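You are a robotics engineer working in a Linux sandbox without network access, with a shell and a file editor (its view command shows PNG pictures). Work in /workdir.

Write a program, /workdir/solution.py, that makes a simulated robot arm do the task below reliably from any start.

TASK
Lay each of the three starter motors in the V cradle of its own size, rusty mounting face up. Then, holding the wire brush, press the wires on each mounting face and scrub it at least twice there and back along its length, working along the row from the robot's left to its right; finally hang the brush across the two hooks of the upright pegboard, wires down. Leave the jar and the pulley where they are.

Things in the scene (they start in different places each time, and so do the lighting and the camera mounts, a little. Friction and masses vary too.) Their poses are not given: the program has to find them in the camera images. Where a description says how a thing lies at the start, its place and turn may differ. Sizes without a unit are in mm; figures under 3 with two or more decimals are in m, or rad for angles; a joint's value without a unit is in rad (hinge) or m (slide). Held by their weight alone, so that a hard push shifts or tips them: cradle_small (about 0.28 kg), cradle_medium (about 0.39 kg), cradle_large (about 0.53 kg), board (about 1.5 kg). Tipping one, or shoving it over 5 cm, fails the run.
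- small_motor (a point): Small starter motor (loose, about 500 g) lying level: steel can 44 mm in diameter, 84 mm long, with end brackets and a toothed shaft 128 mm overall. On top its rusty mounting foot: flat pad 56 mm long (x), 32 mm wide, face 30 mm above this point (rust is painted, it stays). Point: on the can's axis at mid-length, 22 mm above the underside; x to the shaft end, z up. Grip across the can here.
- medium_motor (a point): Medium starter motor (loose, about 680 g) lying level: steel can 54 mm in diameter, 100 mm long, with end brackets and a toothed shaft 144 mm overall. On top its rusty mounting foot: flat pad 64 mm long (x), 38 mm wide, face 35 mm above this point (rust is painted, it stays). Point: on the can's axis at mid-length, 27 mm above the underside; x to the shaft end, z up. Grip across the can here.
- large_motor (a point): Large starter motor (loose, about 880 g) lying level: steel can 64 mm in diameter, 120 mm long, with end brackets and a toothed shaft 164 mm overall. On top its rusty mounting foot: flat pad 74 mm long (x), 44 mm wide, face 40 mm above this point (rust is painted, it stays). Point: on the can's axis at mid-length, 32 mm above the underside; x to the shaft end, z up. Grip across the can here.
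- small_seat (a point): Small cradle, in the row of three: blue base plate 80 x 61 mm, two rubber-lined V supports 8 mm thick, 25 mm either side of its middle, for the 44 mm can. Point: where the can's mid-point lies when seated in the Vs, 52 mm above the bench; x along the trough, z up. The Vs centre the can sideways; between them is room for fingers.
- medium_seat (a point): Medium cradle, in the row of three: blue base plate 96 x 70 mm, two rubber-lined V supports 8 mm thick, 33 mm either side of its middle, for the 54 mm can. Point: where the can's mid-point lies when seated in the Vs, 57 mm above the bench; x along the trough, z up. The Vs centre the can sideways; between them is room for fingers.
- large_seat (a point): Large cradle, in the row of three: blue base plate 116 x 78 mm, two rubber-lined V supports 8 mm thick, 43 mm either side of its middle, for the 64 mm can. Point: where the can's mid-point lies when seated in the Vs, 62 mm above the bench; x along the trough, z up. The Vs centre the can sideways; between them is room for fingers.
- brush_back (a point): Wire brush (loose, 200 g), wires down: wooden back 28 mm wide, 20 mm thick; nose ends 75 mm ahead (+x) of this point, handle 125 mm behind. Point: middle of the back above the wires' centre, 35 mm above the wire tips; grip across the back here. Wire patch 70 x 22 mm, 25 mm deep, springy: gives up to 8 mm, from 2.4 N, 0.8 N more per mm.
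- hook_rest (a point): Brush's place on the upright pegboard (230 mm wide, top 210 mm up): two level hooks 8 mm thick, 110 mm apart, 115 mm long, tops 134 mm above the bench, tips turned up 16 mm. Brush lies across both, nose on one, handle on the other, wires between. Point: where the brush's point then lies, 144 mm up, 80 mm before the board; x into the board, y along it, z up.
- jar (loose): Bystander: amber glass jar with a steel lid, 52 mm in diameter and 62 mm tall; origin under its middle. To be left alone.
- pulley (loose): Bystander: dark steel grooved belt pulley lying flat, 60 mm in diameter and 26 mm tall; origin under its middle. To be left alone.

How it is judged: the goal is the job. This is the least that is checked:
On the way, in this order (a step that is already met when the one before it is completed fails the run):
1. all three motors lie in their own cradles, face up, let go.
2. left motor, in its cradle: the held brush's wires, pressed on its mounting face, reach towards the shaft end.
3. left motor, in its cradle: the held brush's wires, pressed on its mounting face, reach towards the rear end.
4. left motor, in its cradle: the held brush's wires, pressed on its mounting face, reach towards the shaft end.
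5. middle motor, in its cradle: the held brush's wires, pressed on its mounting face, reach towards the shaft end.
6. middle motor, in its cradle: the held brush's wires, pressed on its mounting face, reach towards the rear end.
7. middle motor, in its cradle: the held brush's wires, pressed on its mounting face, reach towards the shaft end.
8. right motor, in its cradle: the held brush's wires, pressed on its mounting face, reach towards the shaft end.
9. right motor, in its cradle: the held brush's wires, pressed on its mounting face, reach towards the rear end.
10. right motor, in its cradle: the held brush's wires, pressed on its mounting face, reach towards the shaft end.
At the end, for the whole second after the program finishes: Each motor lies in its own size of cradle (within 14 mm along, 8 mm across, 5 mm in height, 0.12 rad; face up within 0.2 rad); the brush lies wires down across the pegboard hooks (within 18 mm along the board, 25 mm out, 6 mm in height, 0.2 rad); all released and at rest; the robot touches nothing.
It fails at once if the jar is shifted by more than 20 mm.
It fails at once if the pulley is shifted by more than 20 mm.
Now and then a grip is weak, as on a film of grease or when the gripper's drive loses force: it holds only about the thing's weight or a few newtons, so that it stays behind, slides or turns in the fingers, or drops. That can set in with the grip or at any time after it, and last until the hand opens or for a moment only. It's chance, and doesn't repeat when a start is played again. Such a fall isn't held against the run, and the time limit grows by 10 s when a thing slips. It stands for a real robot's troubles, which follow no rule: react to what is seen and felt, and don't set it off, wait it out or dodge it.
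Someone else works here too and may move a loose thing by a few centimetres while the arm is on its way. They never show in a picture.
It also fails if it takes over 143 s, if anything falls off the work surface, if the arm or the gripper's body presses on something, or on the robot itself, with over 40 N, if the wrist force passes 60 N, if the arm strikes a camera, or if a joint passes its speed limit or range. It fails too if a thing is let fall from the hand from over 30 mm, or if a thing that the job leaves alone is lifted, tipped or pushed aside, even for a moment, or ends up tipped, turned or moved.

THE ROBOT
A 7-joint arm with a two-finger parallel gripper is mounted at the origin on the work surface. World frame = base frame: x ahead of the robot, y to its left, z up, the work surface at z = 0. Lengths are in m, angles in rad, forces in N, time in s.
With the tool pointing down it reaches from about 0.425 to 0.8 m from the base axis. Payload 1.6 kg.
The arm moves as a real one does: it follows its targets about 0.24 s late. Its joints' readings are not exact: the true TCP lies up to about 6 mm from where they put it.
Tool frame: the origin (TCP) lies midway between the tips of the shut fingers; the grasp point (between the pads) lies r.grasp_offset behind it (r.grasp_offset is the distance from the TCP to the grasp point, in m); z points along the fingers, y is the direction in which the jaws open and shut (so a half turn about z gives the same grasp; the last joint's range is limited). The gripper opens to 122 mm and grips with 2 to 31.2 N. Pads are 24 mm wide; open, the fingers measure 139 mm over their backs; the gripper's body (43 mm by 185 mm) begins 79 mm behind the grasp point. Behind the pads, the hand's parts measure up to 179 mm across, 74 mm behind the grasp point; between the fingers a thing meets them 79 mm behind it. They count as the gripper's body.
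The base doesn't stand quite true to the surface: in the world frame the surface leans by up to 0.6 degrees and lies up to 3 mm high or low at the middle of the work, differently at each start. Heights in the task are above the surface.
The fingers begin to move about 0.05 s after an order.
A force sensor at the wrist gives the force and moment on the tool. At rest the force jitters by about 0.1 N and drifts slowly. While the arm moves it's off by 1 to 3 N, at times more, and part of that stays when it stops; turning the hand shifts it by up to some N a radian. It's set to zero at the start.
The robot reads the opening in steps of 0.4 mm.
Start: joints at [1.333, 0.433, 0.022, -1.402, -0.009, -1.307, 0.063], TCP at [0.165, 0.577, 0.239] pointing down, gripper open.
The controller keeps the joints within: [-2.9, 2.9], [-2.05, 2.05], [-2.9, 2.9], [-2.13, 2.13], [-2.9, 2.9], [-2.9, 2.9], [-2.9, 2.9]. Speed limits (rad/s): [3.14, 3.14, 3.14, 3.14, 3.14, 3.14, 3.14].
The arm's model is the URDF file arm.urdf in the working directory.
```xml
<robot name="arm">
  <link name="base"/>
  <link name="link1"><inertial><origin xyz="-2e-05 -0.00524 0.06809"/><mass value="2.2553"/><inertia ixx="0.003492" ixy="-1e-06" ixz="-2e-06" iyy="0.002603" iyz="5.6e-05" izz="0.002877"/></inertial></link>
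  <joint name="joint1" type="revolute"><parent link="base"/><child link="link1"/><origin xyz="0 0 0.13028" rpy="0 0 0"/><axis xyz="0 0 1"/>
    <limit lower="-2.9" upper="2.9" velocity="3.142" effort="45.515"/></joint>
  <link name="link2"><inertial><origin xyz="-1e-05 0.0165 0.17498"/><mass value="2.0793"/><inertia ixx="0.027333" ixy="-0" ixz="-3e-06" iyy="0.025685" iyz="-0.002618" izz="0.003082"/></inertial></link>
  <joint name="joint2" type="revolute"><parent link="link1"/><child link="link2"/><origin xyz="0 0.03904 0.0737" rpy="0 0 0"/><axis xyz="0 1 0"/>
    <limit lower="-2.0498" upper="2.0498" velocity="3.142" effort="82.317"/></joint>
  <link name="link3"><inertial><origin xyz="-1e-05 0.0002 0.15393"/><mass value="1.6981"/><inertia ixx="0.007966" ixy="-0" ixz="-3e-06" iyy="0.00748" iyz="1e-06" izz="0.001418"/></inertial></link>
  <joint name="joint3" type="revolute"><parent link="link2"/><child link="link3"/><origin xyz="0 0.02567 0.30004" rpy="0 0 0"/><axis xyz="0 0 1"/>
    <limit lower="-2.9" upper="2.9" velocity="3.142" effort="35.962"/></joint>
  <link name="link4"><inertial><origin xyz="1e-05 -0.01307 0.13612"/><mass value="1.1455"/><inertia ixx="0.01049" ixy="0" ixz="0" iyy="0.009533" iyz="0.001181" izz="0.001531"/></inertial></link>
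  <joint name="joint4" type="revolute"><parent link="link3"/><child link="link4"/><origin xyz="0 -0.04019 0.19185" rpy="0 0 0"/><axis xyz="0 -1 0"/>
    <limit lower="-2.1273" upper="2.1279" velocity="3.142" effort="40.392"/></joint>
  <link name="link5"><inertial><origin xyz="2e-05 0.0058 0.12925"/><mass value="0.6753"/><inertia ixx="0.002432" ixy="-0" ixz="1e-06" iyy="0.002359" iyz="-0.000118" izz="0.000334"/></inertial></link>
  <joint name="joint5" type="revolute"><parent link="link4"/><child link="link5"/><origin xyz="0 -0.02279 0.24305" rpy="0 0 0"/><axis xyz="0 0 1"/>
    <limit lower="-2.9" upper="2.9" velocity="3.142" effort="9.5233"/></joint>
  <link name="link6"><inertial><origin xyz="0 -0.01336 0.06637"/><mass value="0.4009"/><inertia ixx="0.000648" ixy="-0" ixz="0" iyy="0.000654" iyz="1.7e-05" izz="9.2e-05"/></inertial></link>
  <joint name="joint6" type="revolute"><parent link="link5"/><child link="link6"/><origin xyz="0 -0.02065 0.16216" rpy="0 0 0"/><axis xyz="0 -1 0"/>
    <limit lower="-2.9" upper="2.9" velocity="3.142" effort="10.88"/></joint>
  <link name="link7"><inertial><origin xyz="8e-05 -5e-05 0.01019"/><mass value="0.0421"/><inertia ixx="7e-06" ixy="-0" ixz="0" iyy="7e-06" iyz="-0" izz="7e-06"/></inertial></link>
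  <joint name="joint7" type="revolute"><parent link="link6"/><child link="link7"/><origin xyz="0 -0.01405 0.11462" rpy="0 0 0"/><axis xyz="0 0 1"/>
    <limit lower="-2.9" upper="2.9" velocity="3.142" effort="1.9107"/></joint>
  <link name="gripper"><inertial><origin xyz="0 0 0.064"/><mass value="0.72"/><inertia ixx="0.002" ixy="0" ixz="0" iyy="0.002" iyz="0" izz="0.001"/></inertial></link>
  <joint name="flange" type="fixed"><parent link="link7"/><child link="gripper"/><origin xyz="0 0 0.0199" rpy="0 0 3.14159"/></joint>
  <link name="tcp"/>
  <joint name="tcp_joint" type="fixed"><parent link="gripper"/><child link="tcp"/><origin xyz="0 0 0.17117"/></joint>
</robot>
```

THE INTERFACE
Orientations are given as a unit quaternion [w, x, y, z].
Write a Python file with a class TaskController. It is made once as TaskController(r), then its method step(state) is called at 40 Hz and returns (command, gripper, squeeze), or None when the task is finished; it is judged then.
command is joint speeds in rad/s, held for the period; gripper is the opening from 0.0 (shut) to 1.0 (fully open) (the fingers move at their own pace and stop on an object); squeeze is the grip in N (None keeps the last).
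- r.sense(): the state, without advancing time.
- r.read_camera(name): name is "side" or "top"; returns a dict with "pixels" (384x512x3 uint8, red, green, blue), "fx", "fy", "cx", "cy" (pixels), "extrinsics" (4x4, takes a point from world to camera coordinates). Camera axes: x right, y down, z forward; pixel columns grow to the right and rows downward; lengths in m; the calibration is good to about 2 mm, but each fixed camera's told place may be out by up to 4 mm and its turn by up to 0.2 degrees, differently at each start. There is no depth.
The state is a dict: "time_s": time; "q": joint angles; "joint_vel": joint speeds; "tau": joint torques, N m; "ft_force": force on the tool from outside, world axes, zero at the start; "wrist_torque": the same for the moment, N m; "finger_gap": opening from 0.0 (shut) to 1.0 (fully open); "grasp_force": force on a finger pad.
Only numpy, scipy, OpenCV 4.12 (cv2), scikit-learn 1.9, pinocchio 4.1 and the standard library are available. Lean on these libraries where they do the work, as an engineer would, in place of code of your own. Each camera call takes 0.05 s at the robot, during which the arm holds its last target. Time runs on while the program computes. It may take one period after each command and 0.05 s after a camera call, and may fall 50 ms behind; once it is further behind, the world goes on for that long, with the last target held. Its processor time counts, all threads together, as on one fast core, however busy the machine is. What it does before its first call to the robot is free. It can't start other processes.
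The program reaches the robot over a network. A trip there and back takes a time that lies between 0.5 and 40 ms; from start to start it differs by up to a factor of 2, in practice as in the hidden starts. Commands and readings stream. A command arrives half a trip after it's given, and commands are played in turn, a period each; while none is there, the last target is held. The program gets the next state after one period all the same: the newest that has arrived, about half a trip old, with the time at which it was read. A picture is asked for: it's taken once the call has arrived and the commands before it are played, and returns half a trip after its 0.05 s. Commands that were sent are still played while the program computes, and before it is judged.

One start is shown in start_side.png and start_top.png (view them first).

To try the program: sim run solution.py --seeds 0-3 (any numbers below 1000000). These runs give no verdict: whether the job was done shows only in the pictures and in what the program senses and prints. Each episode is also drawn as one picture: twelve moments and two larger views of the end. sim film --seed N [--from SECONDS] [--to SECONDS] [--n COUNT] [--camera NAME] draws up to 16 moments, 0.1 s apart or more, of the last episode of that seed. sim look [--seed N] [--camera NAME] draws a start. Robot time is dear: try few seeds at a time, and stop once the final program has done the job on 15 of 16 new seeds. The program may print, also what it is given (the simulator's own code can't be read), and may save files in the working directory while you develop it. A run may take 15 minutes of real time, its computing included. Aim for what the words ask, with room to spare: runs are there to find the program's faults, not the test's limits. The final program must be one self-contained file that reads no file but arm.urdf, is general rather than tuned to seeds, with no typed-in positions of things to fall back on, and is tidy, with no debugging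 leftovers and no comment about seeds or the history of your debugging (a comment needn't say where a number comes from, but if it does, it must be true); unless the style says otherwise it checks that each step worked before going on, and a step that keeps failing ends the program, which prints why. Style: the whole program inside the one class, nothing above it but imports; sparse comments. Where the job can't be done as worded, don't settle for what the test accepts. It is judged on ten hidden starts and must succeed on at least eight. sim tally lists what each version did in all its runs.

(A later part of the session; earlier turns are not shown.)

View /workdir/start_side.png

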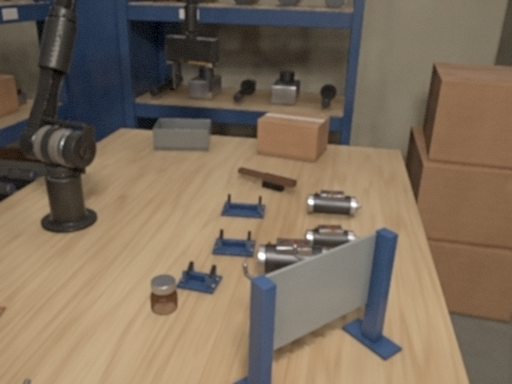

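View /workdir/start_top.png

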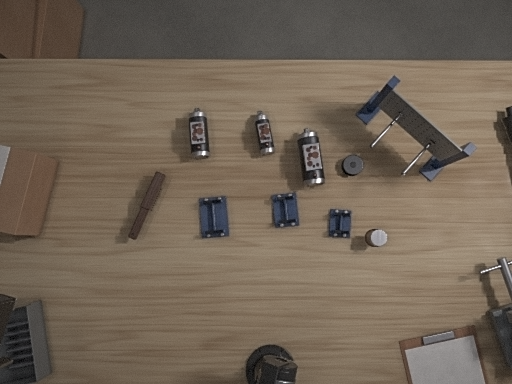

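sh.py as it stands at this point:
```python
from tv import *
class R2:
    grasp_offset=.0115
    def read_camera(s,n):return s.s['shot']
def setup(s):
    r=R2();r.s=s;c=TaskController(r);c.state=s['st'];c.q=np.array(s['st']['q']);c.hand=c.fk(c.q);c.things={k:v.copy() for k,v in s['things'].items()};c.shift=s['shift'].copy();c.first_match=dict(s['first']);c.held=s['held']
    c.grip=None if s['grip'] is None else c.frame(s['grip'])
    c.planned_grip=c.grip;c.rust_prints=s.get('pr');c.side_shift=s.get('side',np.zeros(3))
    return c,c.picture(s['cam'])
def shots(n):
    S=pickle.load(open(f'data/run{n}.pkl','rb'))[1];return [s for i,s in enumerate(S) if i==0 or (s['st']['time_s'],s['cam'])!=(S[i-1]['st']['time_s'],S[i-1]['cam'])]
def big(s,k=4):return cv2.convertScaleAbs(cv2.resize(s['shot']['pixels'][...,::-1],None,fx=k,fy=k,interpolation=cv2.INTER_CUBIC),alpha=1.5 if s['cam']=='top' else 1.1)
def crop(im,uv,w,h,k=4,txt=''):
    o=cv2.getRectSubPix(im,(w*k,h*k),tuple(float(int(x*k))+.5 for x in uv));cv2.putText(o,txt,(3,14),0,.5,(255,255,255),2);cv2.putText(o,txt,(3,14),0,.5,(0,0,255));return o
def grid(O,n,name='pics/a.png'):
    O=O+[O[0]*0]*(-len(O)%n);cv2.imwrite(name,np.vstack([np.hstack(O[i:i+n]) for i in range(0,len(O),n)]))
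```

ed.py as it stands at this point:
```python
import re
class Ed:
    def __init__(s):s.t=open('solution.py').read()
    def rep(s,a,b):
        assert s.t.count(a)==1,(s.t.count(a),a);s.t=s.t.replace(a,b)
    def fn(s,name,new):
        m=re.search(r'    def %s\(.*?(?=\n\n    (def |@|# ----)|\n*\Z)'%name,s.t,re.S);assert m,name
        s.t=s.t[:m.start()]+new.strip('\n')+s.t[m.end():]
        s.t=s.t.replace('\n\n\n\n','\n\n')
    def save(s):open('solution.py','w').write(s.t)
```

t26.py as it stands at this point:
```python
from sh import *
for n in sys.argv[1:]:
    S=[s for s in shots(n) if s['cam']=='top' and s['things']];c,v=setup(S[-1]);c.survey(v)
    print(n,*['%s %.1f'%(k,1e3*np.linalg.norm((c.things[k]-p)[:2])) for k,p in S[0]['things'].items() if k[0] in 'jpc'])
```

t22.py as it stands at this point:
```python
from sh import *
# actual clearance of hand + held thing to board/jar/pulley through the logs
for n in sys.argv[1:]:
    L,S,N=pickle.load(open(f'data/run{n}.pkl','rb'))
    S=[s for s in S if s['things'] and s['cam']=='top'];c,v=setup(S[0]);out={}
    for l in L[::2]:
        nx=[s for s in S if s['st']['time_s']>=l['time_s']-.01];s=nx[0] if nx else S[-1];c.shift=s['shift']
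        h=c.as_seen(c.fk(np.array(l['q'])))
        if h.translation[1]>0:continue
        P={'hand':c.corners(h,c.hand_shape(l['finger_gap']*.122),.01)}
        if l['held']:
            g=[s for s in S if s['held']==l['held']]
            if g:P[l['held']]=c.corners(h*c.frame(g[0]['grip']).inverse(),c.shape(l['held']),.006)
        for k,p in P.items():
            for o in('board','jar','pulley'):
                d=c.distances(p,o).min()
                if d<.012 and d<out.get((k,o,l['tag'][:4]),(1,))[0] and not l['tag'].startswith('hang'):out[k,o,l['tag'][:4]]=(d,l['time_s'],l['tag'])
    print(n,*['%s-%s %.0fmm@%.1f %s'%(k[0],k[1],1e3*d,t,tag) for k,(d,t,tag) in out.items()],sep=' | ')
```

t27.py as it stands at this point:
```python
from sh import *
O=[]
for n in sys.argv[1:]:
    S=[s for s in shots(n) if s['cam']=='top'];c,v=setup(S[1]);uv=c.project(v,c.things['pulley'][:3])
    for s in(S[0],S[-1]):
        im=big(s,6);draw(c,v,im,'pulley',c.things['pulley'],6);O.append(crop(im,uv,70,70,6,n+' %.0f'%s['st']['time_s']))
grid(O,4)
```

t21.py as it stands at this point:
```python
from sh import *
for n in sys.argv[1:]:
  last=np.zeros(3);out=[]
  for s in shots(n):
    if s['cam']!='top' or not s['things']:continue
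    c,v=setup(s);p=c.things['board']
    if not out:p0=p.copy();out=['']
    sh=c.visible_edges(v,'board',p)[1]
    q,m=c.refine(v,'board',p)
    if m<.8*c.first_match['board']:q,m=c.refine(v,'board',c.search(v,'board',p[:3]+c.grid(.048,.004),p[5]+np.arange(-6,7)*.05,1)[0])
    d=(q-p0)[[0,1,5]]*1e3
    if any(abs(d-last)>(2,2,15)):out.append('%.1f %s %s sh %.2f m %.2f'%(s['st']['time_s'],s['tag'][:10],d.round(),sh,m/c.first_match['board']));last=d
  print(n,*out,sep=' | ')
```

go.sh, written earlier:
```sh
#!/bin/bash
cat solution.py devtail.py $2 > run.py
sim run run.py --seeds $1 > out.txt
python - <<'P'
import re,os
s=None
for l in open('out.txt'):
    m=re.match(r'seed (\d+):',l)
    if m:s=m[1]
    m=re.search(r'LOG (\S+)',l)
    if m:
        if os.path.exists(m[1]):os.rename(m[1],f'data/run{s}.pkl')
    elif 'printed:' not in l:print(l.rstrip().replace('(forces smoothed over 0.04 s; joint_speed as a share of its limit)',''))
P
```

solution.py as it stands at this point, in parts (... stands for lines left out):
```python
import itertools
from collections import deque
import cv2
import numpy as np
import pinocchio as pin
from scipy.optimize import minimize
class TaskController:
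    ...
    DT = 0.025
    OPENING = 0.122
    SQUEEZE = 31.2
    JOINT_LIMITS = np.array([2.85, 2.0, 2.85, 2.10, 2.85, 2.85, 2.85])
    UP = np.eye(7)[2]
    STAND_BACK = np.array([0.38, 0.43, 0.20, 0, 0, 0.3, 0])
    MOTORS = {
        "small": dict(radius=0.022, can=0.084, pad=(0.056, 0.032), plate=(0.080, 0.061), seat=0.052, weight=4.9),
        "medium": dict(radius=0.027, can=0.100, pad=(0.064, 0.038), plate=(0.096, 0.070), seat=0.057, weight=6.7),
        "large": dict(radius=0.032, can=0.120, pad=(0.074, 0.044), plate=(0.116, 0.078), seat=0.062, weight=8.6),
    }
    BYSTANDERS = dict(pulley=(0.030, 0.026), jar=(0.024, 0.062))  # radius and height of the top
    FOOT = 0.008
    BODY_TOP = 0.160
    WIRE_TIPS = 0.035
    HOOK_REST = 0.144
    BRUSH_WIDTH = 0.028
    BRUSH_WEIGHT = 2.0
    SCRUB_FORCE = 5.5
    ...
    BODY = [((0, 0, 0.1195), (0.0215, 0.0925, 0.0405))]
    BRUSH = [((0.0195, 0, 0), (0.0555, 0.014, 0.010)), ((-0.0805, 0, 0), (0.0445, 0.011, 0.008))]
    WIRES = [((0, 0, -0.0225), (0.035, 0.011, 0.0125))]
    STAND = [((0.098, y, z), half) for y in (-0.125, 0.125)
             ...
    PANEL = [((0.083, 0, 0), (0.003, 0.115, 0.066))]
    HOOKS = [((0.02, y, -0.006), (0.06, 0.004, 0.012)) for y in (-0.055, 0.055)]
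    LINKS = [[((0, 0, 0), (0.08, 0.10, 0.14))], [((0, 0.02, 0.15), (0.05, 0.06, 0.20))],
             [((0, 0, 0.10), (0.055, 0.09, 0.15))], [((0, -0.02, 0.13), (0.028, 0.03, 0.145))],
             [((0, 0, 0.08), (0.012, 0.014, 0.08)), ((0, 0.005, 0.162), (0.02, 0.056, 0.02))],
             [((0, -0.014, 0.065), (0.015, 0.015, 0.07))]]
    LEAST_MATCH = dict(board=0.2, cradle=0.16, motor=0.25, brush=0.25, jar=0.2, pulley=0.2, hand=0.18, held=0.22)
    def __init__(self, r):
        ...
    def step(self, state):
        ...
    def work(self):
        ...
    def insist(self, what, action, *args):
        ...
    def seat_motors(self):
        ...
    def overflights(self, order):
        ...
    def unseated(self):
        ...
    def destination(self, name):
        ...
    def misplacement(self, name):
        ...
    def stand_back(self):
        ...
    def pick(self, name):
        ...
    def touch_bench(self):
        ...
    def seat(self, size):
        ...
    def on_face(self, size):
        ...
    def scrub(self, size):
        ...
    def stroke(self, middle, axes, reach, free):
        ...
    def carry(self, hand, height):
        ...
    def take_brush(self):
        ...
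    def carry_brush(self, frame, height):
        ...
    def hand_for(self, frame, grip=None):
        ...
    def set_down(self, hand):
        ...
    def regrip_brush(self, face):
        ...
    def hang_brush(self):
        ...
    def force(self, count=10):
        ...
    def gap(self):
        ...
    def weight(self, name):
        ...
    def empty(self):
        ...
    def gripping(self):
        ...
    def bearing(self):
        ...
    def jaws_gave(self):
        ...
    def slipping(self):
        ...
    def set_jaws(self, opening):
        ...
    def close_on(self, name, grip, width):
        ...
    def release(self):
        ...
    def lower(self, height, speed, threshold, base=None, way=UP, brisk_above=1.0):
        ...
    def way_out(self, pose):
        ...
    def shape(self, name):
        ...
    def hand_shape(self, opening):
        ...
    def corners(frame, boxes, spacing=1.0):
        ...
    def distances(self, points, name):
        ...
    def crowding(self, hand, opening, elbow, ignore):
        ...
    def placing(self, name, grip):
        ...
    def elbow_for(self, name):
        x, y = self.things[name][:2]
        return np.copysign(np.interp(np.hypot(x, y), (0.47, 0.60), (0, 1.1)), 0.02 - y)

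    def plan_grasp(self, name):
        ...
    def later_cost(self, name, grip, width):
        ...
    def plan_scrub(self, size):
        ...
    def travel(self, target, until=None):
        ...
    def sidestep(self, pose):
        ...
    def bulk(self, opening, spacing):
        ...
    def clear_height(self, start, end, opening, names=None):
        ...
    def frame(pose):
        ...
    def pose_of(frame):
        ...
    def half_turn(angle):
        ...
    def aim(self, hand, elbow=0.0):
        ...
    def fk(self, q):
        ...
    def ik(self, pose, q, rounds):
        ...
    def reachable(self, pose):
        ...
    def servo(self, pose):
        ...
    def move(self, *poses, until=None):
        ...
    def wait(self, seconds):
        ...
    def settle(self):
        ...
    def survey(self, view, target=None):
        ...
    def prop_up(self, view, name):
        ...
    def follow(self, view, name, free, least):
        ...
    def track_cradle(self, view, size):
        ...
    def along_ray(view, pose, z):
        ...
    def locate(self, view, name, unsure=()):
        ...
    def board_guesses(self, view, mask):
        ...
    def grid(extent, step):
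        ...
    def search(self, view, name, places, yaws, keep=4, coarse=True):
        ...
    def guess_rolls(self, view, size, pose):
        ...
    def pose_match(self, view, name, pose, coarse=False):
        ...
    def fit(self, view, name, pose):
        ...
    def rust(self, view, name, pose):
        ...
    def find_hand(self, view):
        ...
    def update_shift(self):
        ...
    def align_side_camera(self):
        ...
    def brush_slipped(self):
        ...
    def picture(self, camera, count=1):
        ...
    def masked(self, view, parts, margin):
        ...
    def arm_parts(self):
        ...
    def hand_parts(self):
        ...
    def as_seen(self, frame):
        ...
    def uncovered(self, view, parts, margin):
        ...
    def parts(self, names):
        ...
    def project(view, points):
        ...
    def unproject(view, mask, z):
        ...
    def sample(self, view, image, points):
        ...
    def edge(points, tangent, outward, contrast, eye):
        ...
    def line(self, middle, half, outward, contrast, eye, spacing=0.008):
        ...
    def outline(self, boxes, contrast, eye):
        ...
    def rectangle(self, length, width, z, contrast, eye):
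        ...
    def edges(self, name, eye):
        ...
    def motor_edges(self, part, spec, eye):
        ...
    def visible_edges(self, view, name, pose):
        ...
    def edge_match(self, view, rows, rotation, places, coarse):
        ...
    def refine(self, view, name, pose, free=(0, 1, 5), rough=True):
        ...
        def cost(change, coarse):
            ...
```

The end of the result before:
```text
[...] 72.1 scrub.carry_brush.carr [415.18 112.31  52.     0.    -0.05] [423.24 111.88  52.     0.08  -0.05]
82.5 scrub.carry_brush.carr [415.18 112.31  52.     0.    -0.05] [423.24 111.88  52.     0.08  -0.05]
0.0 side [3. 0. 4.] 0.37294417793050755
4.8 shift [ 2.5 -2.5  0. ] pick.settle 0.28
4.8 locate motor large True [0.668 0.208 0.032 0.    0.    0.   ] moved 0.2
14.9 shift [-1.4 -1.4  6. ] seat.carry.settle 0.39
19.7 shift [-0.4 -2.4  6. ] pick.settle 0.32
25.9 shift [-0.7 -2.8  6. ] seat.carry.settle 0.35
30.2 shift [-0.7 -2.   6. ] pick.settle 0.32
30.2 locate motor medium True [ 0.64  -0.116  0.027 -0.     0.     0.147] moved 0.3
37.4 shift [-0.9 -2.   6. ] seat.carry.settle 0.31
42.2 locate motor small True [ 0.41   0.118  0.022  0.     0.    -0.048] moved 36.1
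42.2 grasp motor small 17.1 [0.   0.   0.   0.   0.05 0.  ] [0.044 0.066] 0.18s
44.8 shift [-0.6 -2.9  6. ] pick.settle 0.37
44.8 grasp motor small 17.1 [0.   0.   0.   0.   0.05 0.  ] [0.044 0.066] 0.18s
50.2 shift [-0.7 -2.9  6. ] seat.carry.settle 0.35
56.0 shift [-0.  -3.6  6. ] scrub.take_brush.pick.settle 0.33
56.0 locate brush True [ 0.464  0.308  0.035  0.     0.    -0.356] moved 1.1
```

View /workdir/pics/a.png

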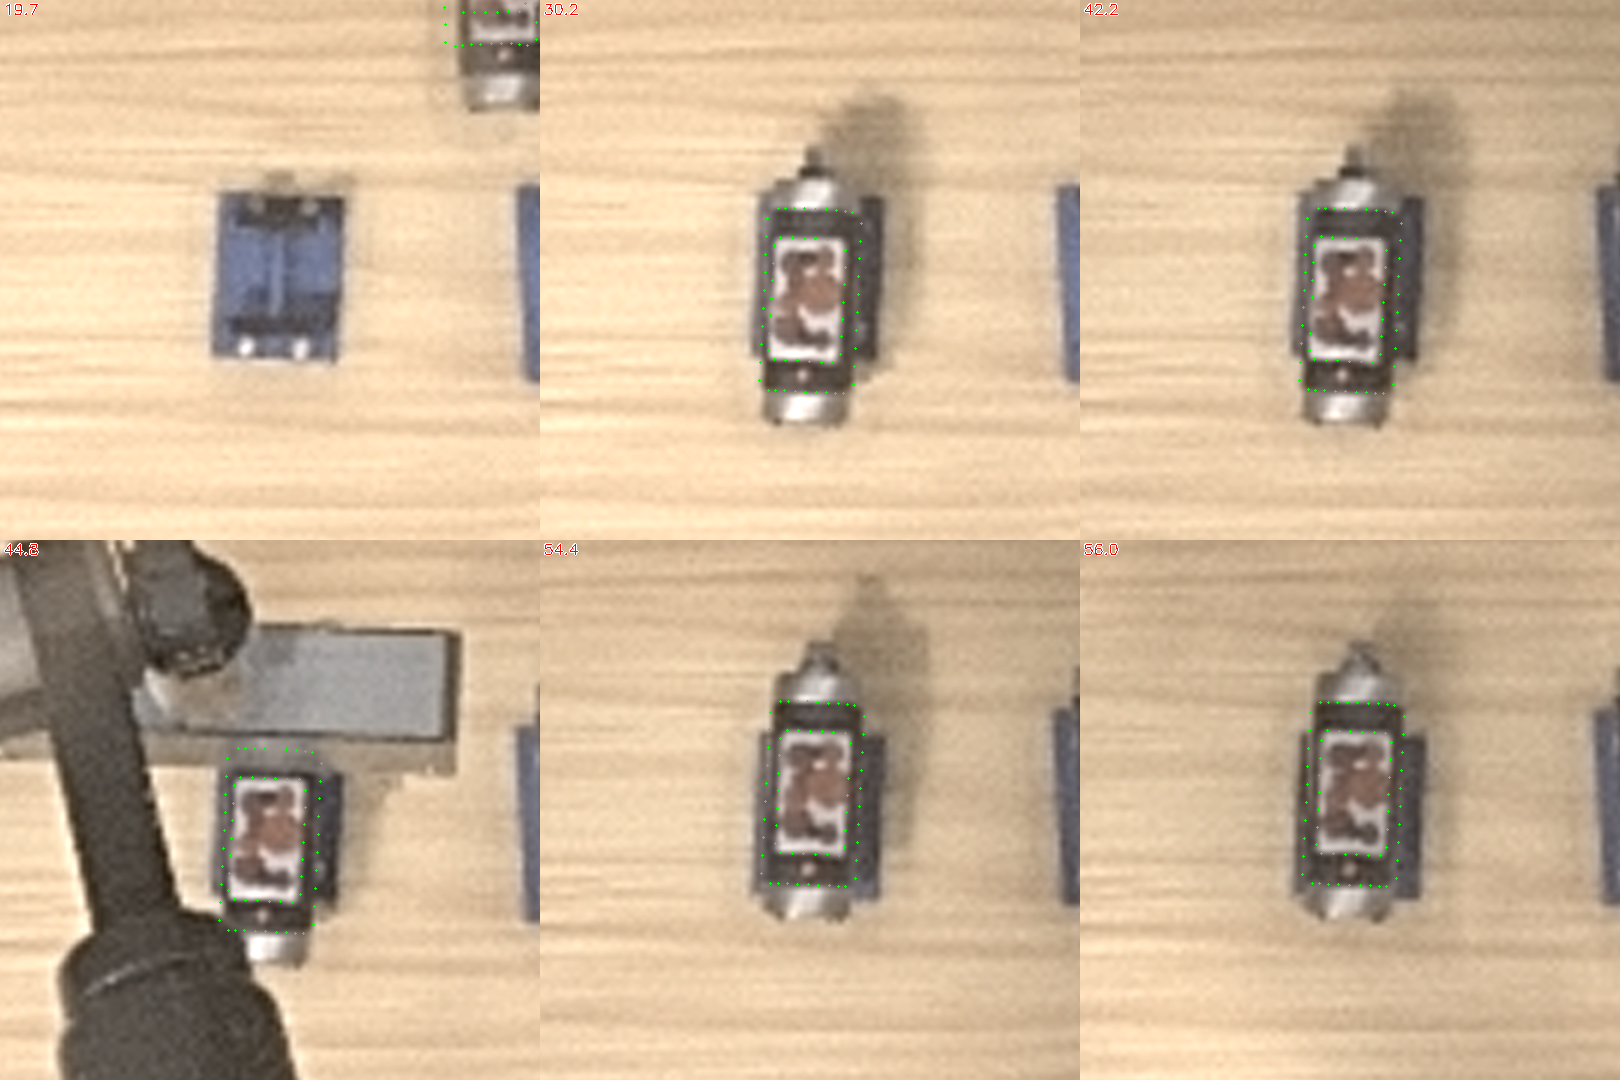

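```bash
cd /workdir && export OMP_NUM_THREADS=1; cat > t35.py <<'E'
from sh import *
s=[s for s in shots('300') if s['cam']=='top' and s['things']][0];c,v=setup(s);c.shift[:]=0;q0=c.q.copy()
def share(n,p,el):
    x,y,z=p[:3];h=np.array([x+.035,y,z+.1,0,.12,p[5],el]);c.q=q0;ok=c.reachable(h);q=c.ik(h,q0,30);c.state=dict(c.state,q=q,finger_gap=1.);c.hand=c.fk(q)
    return c.visible_edges(c.masked(v,c.arm_parts()+c.hand_parts(),.005),n,p)[1]*(1 if ok else -1)
n='motor small';ys=np.arange(-.16,.3,.03);print('        ',ys)
for x in(.54,.57,.6,.63,.66,.7,.73):
    for sg in(1,-1):
        print(x,'%2d'%sg,np.array([int(100*share(n,np.array([x,y,.022,0,0,0]),sg*np.interp(np.hypot(x,y),(.47,.6),(0,1.1)))) for y in ys]))
n='brush'
for x in(.4,.45,.5,.55):print(x,[[int(100*share(n,np.array([x,y,.035,0,0,w]),-np.interp(np.hypot(x,y),(.47,.6),(0,1.1)))) for y in(.27,.33,.39,.43)] for w in(-.5,0,.5)])
L=[]
for k in [f'G{i}' for i in range(100,108)]+[f'H{i}' for i in range(108,116)]+list(range(200,208))+list(range(300,304)):
    for s in shots(k):
        if s['cam']=='top' and s['tag'].endswith('pick.settle'):
            c,v=setup(s);n=min([a for a in c.things if a[0]=='m' or a=='brush'],key=lambda a:np.linalg.norm(c.things[a][:2]+(.035,0)-c.hand.translation[:2]));sh=c.visible_edges(v,n,c.things[n])[1];L.append(sh)
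            if sh<.7:print(k,n,c.things[n][:2],round(sh,2))
print(len(L))
E
python t35.py
```

```text
         [-0.16 -0.13 -0.1  -0.07 -0.04 -0.01  0.02  0.05  0.08  0.11  0.14  0.17  0.2   0.23  0.26  0.29]
0.54  1 [69 58 35 15  3  0  0  0  0  0  0  0  0  0  7  5]
0.54 -1 [60 56 62 65 70 75 84 85 87 89 93 85 83 83 84 84]
0.57  1 [100  98  79  68  48  40  32  18  10   6   7  12  15  16  13  11]
0.57 -1 [100  98  98 100  92  95 100 100 100 100 100 100 100 100 100 100]
0.6  1 [100 100 100  96  92  87  79  70  65  59  45  37  24  18  18  15]
0.6 -1 [100 100 100 100 100 100 100 100 100 100 100 100 100 100 100 100]
0.63  1 [100 100  98  95  89  84  76  71  65  57  43  31  30  26  22  15]
0.63 -1 [100 100 100 100 100 100 100 100 100 100 100 100 100 100 100 100]
0.66  1 [100 100  92  90  84  81  70  65  59  45  37  34  26  20  18  11]
0.66 -1 [100 100 100 100 100 100 100 100 100 100 100 100 100 100 100 100]
0.7  1 [94 88 81 73 67 62 57 54 45 37 32 26 18 13  9  3]
0.7 -1 [ 94 100 100 100 100 100 100 100 100 100 100 100 100 100 100 100]
0.73  1 [83 79 68 62 56 54 46 40 35 28 21 15  7  3  0  0]
0.73 -1 [ 77  88  96 100 100 100 100 100 100 100 100 100 100 100 100 100]
0.4 [[26, 48, 71, 70], [58, 68, 68, 68], [73, 76, 78, 79]]
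0.45 [[34, 60, 71, 71], [71, 71, 71, 71], [76, 77, 81, 82]]
0.5 [[65, 62, 61, 63], [76, 76, 74, 74], [79, 82, 84, 85]]
0.55 [[67, 65, 65, 61], [79, 78, 77, 77], [82, 84, 85, 85]]
G100 motor medium [ 0.658 -0.103] 0.5
G100 brush [0.417 0.277] 0.3
G101 motor large [ 0.618 -0.076] 0.57
G102 motor large [ 0.676 -0.13 ] 0.46
G102 brush [0.53  0.412] 0.7
G102 brush [0.531 0.411] 0.67
G103 motor medium [ 0.643 -0.069] 0.68
G104 motor large [ 0.669 -0.041] 0.5
G105 motor large [ 0.656 -0.134] 0.69
G106 motor large [ 0.646 -0.106] 0.64
G106 brush [0.439 0.329] 0.7
G107 brush [0.381 0.336] 0.39
H109 brush [0.394 0.351] 0.69
H110 brush [0.438 0.36 ] 0.67
H111 brush [0.387 0.321] 0.39
H112 motor small [ 0.617 -0.1  ] 0.67
H112 brush [0.369 0.389] 0.62
H113 brush [0.421 0.339] 0.69
H114 motor medium [ 0.64  -0.077] 0.64
H114 brush [0.403 0.298] 0.44
201 brush [0.418 0.288] 0.68
202 brush [0.451 0.314] 0.66
203 motor large [0.575 0.278] 0.65
205 brush [0.439 0.312] 0.68
206 motor small [ 0.639 -0.043] 0.64
206 brush [0.522 0.315] 0.68
300 motor small [0.573 0.009] 0.2
300 motor medium [ 0.639 -0.117] 0.65
300 motor small [0.41  0.114] 0.34
300 brush [0.464 0.309] 0.66
301 motor large [ 0.691 -0.075] 0.5
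301 brush [0.474 0.339] 0.68
302 motor large [ 0.65  -0.099] 0.61
125
```

```bash
cd /workdir && export OMP_NUM_THREADS=1; cat > t36.py <<'E'
from sh import *
s=[s for s in shots('300') if s['cam']=='top' and s['things']][0];c,v=setup(s);c.shift[:]=0;q0=c.q.copy()
def f(n,p,el):
    x,y,z=p[:3];h=np.array([x+.035,y,z+.1,0,.12,p[5],el]);q=c.ik(h,q0,30);c.state=dict(c.state,q=q,finger_gap=1.);c.hand=c.fk(q)
    a=c.visible_edges(c.masked(v,c.arm_parts()+c.hand_parts(),.005),n,p)[1];b=c.visible_edges(c.masked(v,c.arm_parts(),.008),'hand',c.pose_of(c.hand))[1]
    q=c.ik(np.array([x,y,z,0,.05,p[5],el]),q,30);c.fk(q);return '%3d/%2d'%(100*a,100*b),q,c.data.oMi[4].translation.copy()
for x in(.58,.65,.72):
  for y in(-.16,-.1,-.04,.1):
    for sg in(1,-1):
        o=[f('motor large',np.array([x,y,.032,0,0,w]),sg*np.interp(np.hypot(x,y),(.47,.6),(0,1.1))) for w in(-.25,0,.25)];print(x,y,sg,*[a[0] for a in o],o[1][1].round(1),o[1][2])
E
python t36.py
```

```text
0.58 -0.16 1  88/33  86/46  57/50 [-0.9  0.8  1.1 -1.8 -0.8 -1.1  0.4] [ 0.258 -0.269  0.53 ]
0.58 -0.16 -1  83/44  85/46  70/46 [ 0.3  1.1 -1.1 -1.4  1.  -1.2 -0.9] [0.395 0.175 0.446]
0.58 -0.1 1  83/29  69/40  47/50 [-0.8  0.7  1.  -1.8 -0.7 -1.1  0.5] [ 0.276 -0.217  0.553]
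0.58 -0.1 -1  83/44  84/45  72/48 [ 0.4  1.1 -1.  -1.5  0.9 -1.2 -0.8] [0.361 0.199 0.478]
0.58 -0.04 1  64/25  53/35  39/46 [-0.7  0.7  0.9 -1.8 -0.6 -1.   0.6] [ 0.291 -0.173  0.565]
0.58 -0.04 -1  86/45  86/47  82/49 [ 0.5  1.  -0.9 -1.5  0.8 -1.1 -0.6] [0.332 0.223 0.495]
0.58 0.1 1  50/17  41/26  25/42 [-0.5  0.7  1.  -1.8 -0.7 -1.   0.8] [ 0.331 -0.115  0.553]
0.58 0.1 -1  80/45  85/48  86/53 [ 0.7  1.1 -1.  -1.5  0.9 -1.2 -0.4] [0.276 0.306 0.478]
0.65 -0.16 1  90/41  85/50  72/52 [-0.8  0.9  1.1 -1.6 -0.8 -1.3  0.4] [ 0.305 -0.269  0.487]
0.65 -0.16 -1  84/44  85/43  79/45 [ 0.2  1.2 -1.1 -1.2  1.  -1.3 -0.8] [0.421 0.155 0.414]
0.65 -0.1 1  82/32  78/48  60/53 [-0.8  0.9  1.1 -1.6 -0.8 -1.2  0.5] [ 0.32  -0.242  0.494]
0.65 -0.1 -1  88/43  88/43  84/49 [ 0.4  1.2 -1.1 -1.2  1.  -1.3 -0.7] [0.4   0.197 0.42 ]
0.65 -0.04 1  76/27  70/42  58/50 [-0.7  0.9  1.1 -1.6 -0.8 -1.2  0.6] [ 0.337 -0.213  0.498]
0.65 -0.04 -1  89/42  89/45  86/50 [ 0.4  1.2 -1.1 -1.3  1.  -1.3 -0.6] [0.378 0.234 0.423]
0.65 0.1 1  61/19  53/32  41/45 [-0.5  0.9  1.1 -1.6 -0.8 -1.2  0.8] [ 0.377 -0.137  0.494]
0.65 0.1 -1  88/46  89/47  89/50 [ 0.7  1.2 -1.1 -1.2  1.  -1.3 -0.4] [0.325 0.305 0.42 ]
0.72 -0.16 1  79/48  61/54  54/65 [-0.7  1.   1.1 -1.3 -0.9 -1.4  0.4] [ 0.354 -0.254  0.44 ]
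0.72 -0.16 -1  61/51  72/43  75/42 [ 0.2  1.3 -1.1 -1.   1.  -1.4 -0.7] [0.446 0.124 0.381]
0.72 -0.1 1  73/45  66/52  42/59 [-0.7  1.   1.1 -1.4 -0.9 -1.4  0.5] [ 0.366 -0.228  0.447]
0.72 -0.1 -1  78/50  86/43  85/44 [ 0.3  1.3 -1.1 -1.   1.  -1.4 -0.6] [0.43  0.165 0.386]
0.72 -0.04 1  70/37  60/48  44/55 [-0.6  1.   1.1 -1.4 -0.8 -1.3  0.5] [ 0.38  -0.199  0.451]
0.72 -0.04 -1  96/48  95/44  89/44 [ 0.4  1.3 -1.1 -1.   1.  -1.4 -0.5] [0.412 0.203 0.389]
0.72 0.1 1  50/28  41/44  26/52 [-0.4  1.   1.1 -1.4 -0.8 -1.3  0.7] [ 0.414 -0.122  0.448]
0.72 0.1 -1  89/44 100/43  98/45 [ 0.5  1.3 -1.1 -1.   1.  -1.4 -0.3] [0.37  0.274 0.386]
```

```bash
cd /workdir && export OMP_NUM_THREADS=1; python - <<'E'
from ed import Ed
e=Ed()
e.rep('''        x, y = self.things[name][:2]
        return np.copysign(np.interp(np.hypot(x, y), (0.47, 0.60), (0, 1.1)), 0.02 - y)
''','''        return np.interp(np.hypot(*self.things[name][:2]), (0.47, 0.60), (0, -1.1))
''')
e.save()
E
python dry.py solution.py; md5sum solution.py; unset OMP_NUM_THREADS; ./go.sh 310-313
```

```text
23 | 81 |  | motor large/cradle large 3@12.7 seat.carry.settle | motor large/board 3@13.1 seat.set_down.lower
28 | 80 |  | motor large/brush 3@9.4 pick.move
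67 | 81 |  | hand/board 4@31.6 carry.travel.move
114 | 80 |  | motor large/cradle large 3@33.3 seat.carry.settle
105 78.30000000000001 81.45
4f6a32842dd3b33791c63d72b4a7db36  solution.py
seed 310: ran (88.64 s, 3.7 s of it while the program computed)
  peaks : {'wrist_N': 9.07, 'joint_speed': 0.53}
    Done: motors seated and scrubbed, brush on its hooks.
    motor large [ 1.916  0.     0.    -0.021  0.     0.   ]
    motor medium [-0.541  0.     0.    -0.003  0.     0.   ]
    motor small [ 0.539 -0.     0.    -0.101  0.     0.   ]
    brush [-1.254  3.227  0.     0.    -0.     0.021]
seed 311: ran (101.94 s, 5.42 s of it while the program computed)
  peaks : {'wrist_N': 9.52, 'joint_speed': 0.55}
    Trying to scrub the small motor: the brush gave way in the fingers.
    Done: motors seated and scrubbed, brush on its hooks.
    motor large [ 0.734 -0.     0.    -0.004 -0.     0.   ]
    motor medium [ 2.694  0.     0.     0.062 -0.     0.   ]
    motor small [ 0.259 -0.     0.     0.021 -0.     0.   ]
    brush [ 3.158  1.527  0.     0.    -0.     0.008]
seed 312: ran (92.02 s, 4.97 s of it while the program computed)
  peaks : {'wrist_N': 9.99, 'joint_speed': 0.56}; upsets: ['starter_small was moved 31 mm at 3.3 s']
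    Trying to seat the small motor: it has moved.
    Done: motors seated and scrubbed, brush on its hooks.
    motor large [-0.145  0.     0.    -0.079 -0.     0.   ]
    motor medium [-1.695  0.     0.     0.007 -0.     0.   ]
    motor small [-0.477 -0.     0.    -0.059 -0.     0.   ]
    brush [ 0.166  2.65   0.     0.    -0.     0.012]
seed 313: ran (105.24 s, 4.83 s of it while the program computed)
  peaks : {'wrist_N': 9.76, 'joint_speed': 0.58}; upsets: ['starter_small was moved 16 mm at 3.5 s']
    Done: motors seated and scrubbed, brush on its hooks.
    motor large [-0.26  0.    0.   -0.02 -0.    0.  ]
    motor medium [-0.915 -0.     0.     0.004 -0.     0.   ]
    motor small [-0.414 -0.     0.    -0.062  0.     0.   ]
    brush [ 1.333  3.38   0.     0.    -0.     0.016]
seed 310 drawn, picture: /workdir/pics/film_84_310.png
seed 311 drawn, picture: /workdir/pics/film_84_311.png
seed 312 drawn, picture: /workdir/pics/film_84_312.png
seed 313 drawn, picture: /workdir/pics/film_84_313.png
4 run
```

```bash
cd /workdir && cat > t37.py <<'E'
from sh import *
for n in sys.argv[1:]:
    for s in shots(n):
        if s['cam']=='top' and s['tag']=='pick.settle':
            c,v=setup(s)
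            for z in c.unseated():
                if c.things['motor '+z][2]>.04:print(n,'%.0f'%s['st']['time_s'],z,c.misplacement('motor '+z))
E
./go.sh 314-317; export OMP_NUM_THREADS=1; python t37.py 31{0..7}; python t26.py 31{0..7}; python t22.py 31{0..7}
```

```text
seed 314: ran (95.63 s, 6.98 s of it while the program computed)
  peaks : {'wrist_N': 8.99, 'joint_speed': 0.57}; upsets: ['starter_small was moved 18 mm at 14.4 s']
    Done: motors seated and scrubbed, brush on its hooks.
    motor large [-0.666 -0.     0.    -0.044 -0.     0.   ]
    motor medium [-0.368  0.     0.    -0.044 -0.     0.   ]
    motor small [ 0.346 -0.     0.     0.046  0.     0.   ]
    brush [ 1.154  4.144  0.     0.    -0.     0.016]
seed 315: ran (91.5 s, 4.68 s of it while the program computed)
  peaks : {'wrist_N': 8.87, 'joint_speed': 0.59}
    Done: motors seated and scrubbed, brush on its hooks.
    motor large [ 1.895 -0.     0.     0.076 -0.     0.   ]
    motor medium [0.821 0.    0.    0.084 0.    0.   ]
    motor small [ 0.667  0.     0.     0.024 -0.     0.   ]
    brush [ 2.027  3.531  0.     0.    -0.     0.011]
seed 316: ran (90.6 s, 4.54 s of it while the program computed)
  peaks : {'wrist_N': 10.33, 'joint_speed': 0.53}; upsets: ['starter_small was moved 19 mm at 3.2 s']
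    Trying to seat the small motor: it has moved.
    Done: motors seated and scrubbed, brush on its hooks.
    motor large [-0.898 -0.     0.    -0.029 -0.     0.   ]
    motor medium [-0.55   0.     0.     0.038 -0.     0.   ]
    motor small [ 1.481 -0.     0.    -0.087  0.     0.   ]
    brush [ 1.015  1.874  0.     0.    -0.     0.011]
seed 317: ran (92.25 s, 5.44 s of it while the program computed)
  peaks : {'wrist_N': 11.19, 'joint_speed': 0.58}; upsets: ['starter_small was moved 32 mm at 3.5 s']
    Trying to seat the small motor: it has moved.
    Done: motors seated and scrubbed, brush on its hooks.
    motor large [ 0.162 -0.     0.    -0.058 -0.     0.   ]
    motor medium [-0.172 -0.     0.    -0.079 -0.     0.   ]
    motor small [ 1.342 -0.     0.    -0.108  0.     0.   ]
    brush [ 0.172  1.853  0.     0.    -0.     0.008]
seed 314 drawn, picture: /workdir/pics/film_88_314.png
seed 315 drawn, picture: /workdir/pics/film_88_315.png
seed 316 drawn, picture: /workdir/pics/film_88_316.png
seed 317 drawn, picture: /workdir/pics/film_88_317.png
4 run
313 47 large [ 0.002 -0.     0.     0.125 -0.     0.   ]
310 cradle large 0.0 cradle medium 0.0 cradle small 0.0 pulley 1.6 jar 0.8
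311 cradle large 0.0 cradle medium 0.0 cradle small 0.0 pulley 0.8 jar 0.5
312 cradle large 0.0 cradle medium 0.0 cradle small 0.0 pulley 0.4 jar 0.2
313 cradle large 0.0 cradle medium 0.0 cradle small 0.0 pulley 0.4 jar 0.3
314 cradle large 0.0 cradle medium 0.0 cradle small 0.0 pulley 9.3 jar 0.6
315 cradle large 0.0 cradle medium 0.0 cradle small 0.0 pulley 0.3 jar 0.2
316 cradle large 0.0 cradle medium 0.0 cradle small 0.0 pulley 1.7 jar 0.7
317 cradle large 0.0 cradle medium 0.0 cradle small 0.0 pulley 1.4 jar 0.2
310
311
312
313
314 | motor small-board 10mm@41.1 seat.carry.travel.move | hand-board 3mm@44.3 seat.set_down.lower
315
316
317
```

```bash
cd /workdir && OMP_NUM_THREADS=1 python t27.py 314 316; OMP_NUM_THREADS=1 python t21.py 314; sim run solution.py --seeds 318-321 | cut -c1-220
```

View /workdir/pics/a.png

```text
314 |  | 87.9 hang_brush [ 0. -4. 25.] sh 0.72 m 0.93 | 94.0 hang_brush [ 0. -0. -5.] sh 1.00 m 1.00
seed 318: ran (91.7 s, 4.17 s of it while the program computed)
  peaks (forces smoothed over 0.04 s; joint_speed as a share of its limit): {'wrist_N': 11.09, 'joint_speed': 0.53}
  printed:
    Done: motors seated and scrubbed, brush on its hooks.
seed 319: ran (92.22 s, 4.89 s of it while the program computed)
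  peaks (forces smoothed over 0.04 s; joint_speed as a share of its limit): {'wrist_N': 10.5, 'joint_speed': 0.63}; upsets: ['starter_small was moved 15 mm at 13.4 s']
  printed:
    Trying to seat the small motor: it has moved.
    Done: motors seated and scrubbed, brush on its hooks.
seed 320: ran (98.21 s, 4.83 s of it while the program computed)
  peaks (forces smoothed over 0.04 s; joint_speed as a share of its limit): {'wrist_N': 17.1, 'joint_speed': 0.59}
  printed:
    Trying to seat the large motor: it slipped on lifting.
    Done: motors seated and scrubbed, brush on its hooks.
seed 321: ran (91.51 s, 4.32 s of it while the program computed)
  peaks (forces smoothed over 0.04 s; joint_speed as a share of its limit): {'wrist_N': 9.22, 'joint_speed': 0.56}
  printed:
    Done: motors seated and scrubbed, brush on its hooks.
seed 318 drawn, picture: /workdir/pics/film_92_318.png
seed 319 drawn, picture: /workdir/pics/film_92_319.png
seed 320 drawn, picture: /workdir/pics/film_92_320.png
seed 321 drawn, picture: /workdir/pics/film_92_321.png
4 run
```

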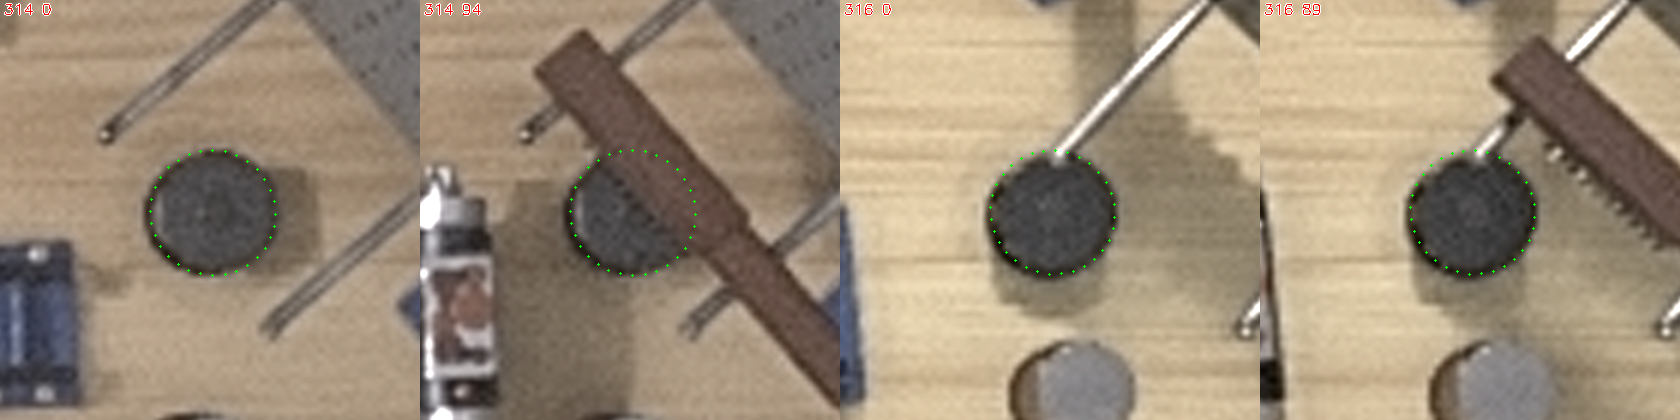

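```bash
cd /workdir && sim run solution.py --seeds 322-325 | cut -c1-220; python - <<'E'
import cv2,glob,numpy as np
O=[]
for s in range(310,326):
    im=cv2.imread(sorted(glob.glob(f'pics/film_*_{s}.png'))[-1])[775:1015,170:580]
    im=cv2.convertScaleAbs(cv2.resize(im,None,fx=1.2,fy=1.2,interpolation=cv2.INTER_CUBIC),alpha=1.3);cv2.putText(im,str(s),(4,20),0,.7,(0,0,255),2);O.append(im)
cv2.imwrite('pics/a.png',np.vstack([np.hstack(O[i:i+4]) for i in range(0,16,4)]))
E
sim tally | tail -12 | cut -c1-200; md5sum solution.py; grep -n '#\|print(' solution.py | cut -c1-150; wc -l solution.py
```

View /workdir/pics/a.png

```text
seed 322: ran (90.44 s, 4.1 s of it while the program computed)
  peaks (forces smoothed over 0.04 s; joint_speed as a share of its limit): {'wrist_N': 10.84, 'joint_speed': 0.55}
  printed:
    Done: motors seated and scrubbed, brush on its hooks.
seed 323: ran (90.73 s, 4.41 s of it while the program computed)
  peaks (forces smoothed over 0.04 s; joint_speed as a share of its limit): {'wrist_N': 10.79, 'joint_speed': 0.6}
  printed:
    Done: motors seated and scrubbed, brush on its hooks.
seed 324: ran (92.05 s, 3.86 s of it while the program computed)
  peaks (forces smoothed over 0.04 s; joint_speed as a share of its limit): {'wrist_N': 9.37, 'joint_speed': 0.59}
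  printed:
    Done: motors seated and scrubbed, brush on its hooks.
seed 325: ran (93.27 s, 5.72 s of it while the program computed)
  peaks (forces smoothed over 0.04 s; joint_speed as a share of its limit): {'wrist_N': 9.67, 'joint_speed': 0.61}; upsets: ['starter_small was moved 24 mm at 3.4 s']
  printed:
    Trying to seat the small motor: it has moved.
    Done: motors seated and scrubbed, brush on its hooks.
seed 322 drawn, picture: /workdir/pics/film_96_322.png
seed 323 drawn, picture: /workdir/pics/film_96_323.png
seed 324 drawn, picture: /workdir/pics/film_96_324.png
seed 325 drawn, picture: /workdir/pics/film_96_325.png
4 run
version 7, run.py: 4 runs, on seeds 9-12; peak wrist force 10 N, highest fall 46 mm, largest shift of a thing to be left alone 0 mm
version 8, run.py: 2 runs, on seeds 12,15; peak wrist force 10 N, highest fall 3 mm, largest shift of a thing to be left alone 0 mm
version 9, run.py: 1 runs, on seeds 12; peak wrist force 10 N, highest fall 8 mm, largest shift of a thing to be left alone 0 mm
version 10, run.py: 4 runs, on seeds 16,19,35,41; peak wrist force 20 N, highest fall 40 mm, largest shift of a thing to be left alone 0 mm
version 11, run.py: 8 runs, on seeds 100-107; peak wrist force 11 N, highest fall 0 mm, largest shift of a thing to be left alone 0 mm
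version 12, run.py: 9 runs, on seeds 106,108-115; peak wrist force 11 N, highest fall 36 mm, largest shift of a thing to be left alone 0 mm
version 13, run.py: 13 runs, on seeds 23,57,67,114,200-207,209; peak wrist force 30 N, highest fall 5 mm, largest shift of a thing to be left alone 0 mm
version 14, solution.py: 4 runs, on seeds 208-211; peak wrist force 31 N, highest fall 1 mm, largest shift of a thing to be left alone 0 mm
version 15, run.py: 2 runs, on seeds 61,209; peak wrist force 11 N, highest fall 0 mm, largest shift of a thing to be left alone 0 mm
version 16, run.py: 4 runs, on seeds 300-303; peak wrist force 9 N, highest fall 0 mm, largest shift of a thing to be left alone 0 mm
version 17, run.py: 8 runs, on seeds 310-317; peak wrist force 11 N, highest fall 0 mm, largest shift of a thing to be left alone 0 mm
version 18, solution.py as it stands: 8 runs, on seeds 318-325; peak wrist force 17 N, highest fall 0 mm, largest shift of a thing to be left alone 0 mm
4f6a32842dd3b33791c63d72b4a7db36  solution.py
28:    BYSTANDERS = dict(pulley=(0.030, 0.026), jar=(0.024, 0.062))  # radius and height of the top
36:    # Shapes are lists of boxes: (centre, half size).
55:        # The hand frame sits at the grasp point with z up the fingers and y across the jaws.
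60:        self.shift = np.zeros(3)  # joint readings' frame minus camera frame
61:        self.side_shift = np.zeros(3)  # side camera's frame minus top camera's
81:            print("Done: motors seated and scrubbed, brush on its hooks.")
83:            print(f"Giving up: {reason}.")
86:    # ---- The job
108:            print(f"Trying to {what}: {trouble}.")
122:                print(f"Trying to seat the {size} motor: {trouble}.")
157:        # Hover just beyond the thing with the elbow swung aside: the camera then sees both it and the hand.
214:            # The fingers have caught it by the mounting foot, so it hangs lower.
243:            print("The brush slipped on the way; taking a fresh grip.")
276:            # The arm lags, so each stroke confirms the end reached by the one before.
314:            # It hangs askew: a light grip lets it turn level on the way down.
333:        # Leaning away from the board keeps the gripper's body clear of its top edge; a pitched hand needs more.
348:    # ---- Gripper and touch
414:    # ---- Planning
419:            # They look alike from above, so each is given room enough for either.
588:    # ---- Motion
656:            # The arm's own targets do not start exactly at the first readings.
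666:    # ---- Finding things
729:        # A motor in the Vs hides the ends of the plate.
838:            # The Vs centre the can, so the rust pattern's sideways offset gives the roll.
847:            # Flat feet keep it face up; freeing the roll only lets the can's own edges place it.
912:        # Rivals are scored over all their edges, so that hiding behind the board gains nothing.
922:    # ---- Pictures and edge models
933:        view["bleed"] = 1.0 if camera == "side" else 0.0  # pixels by which blur narrows dark things
1105 solution.py
```

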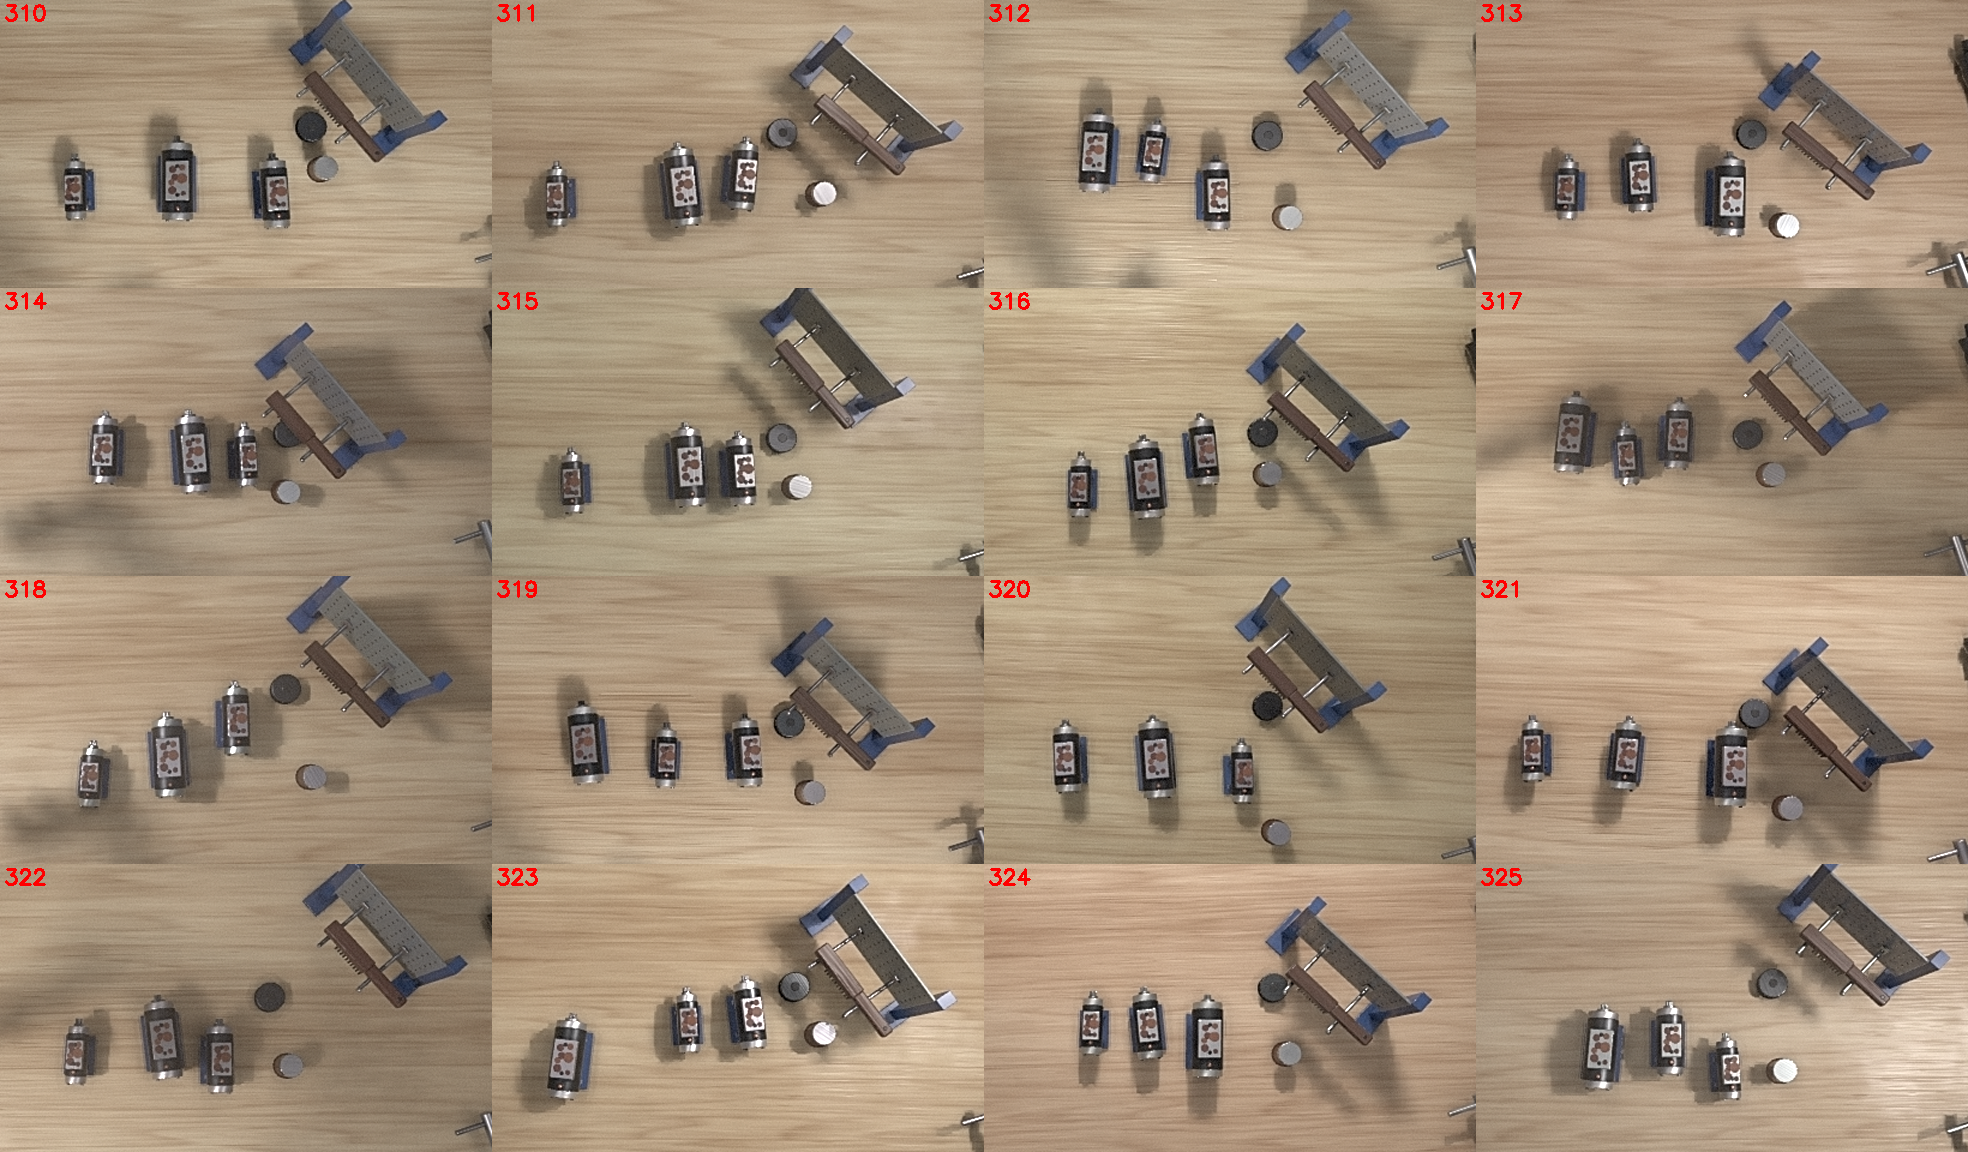

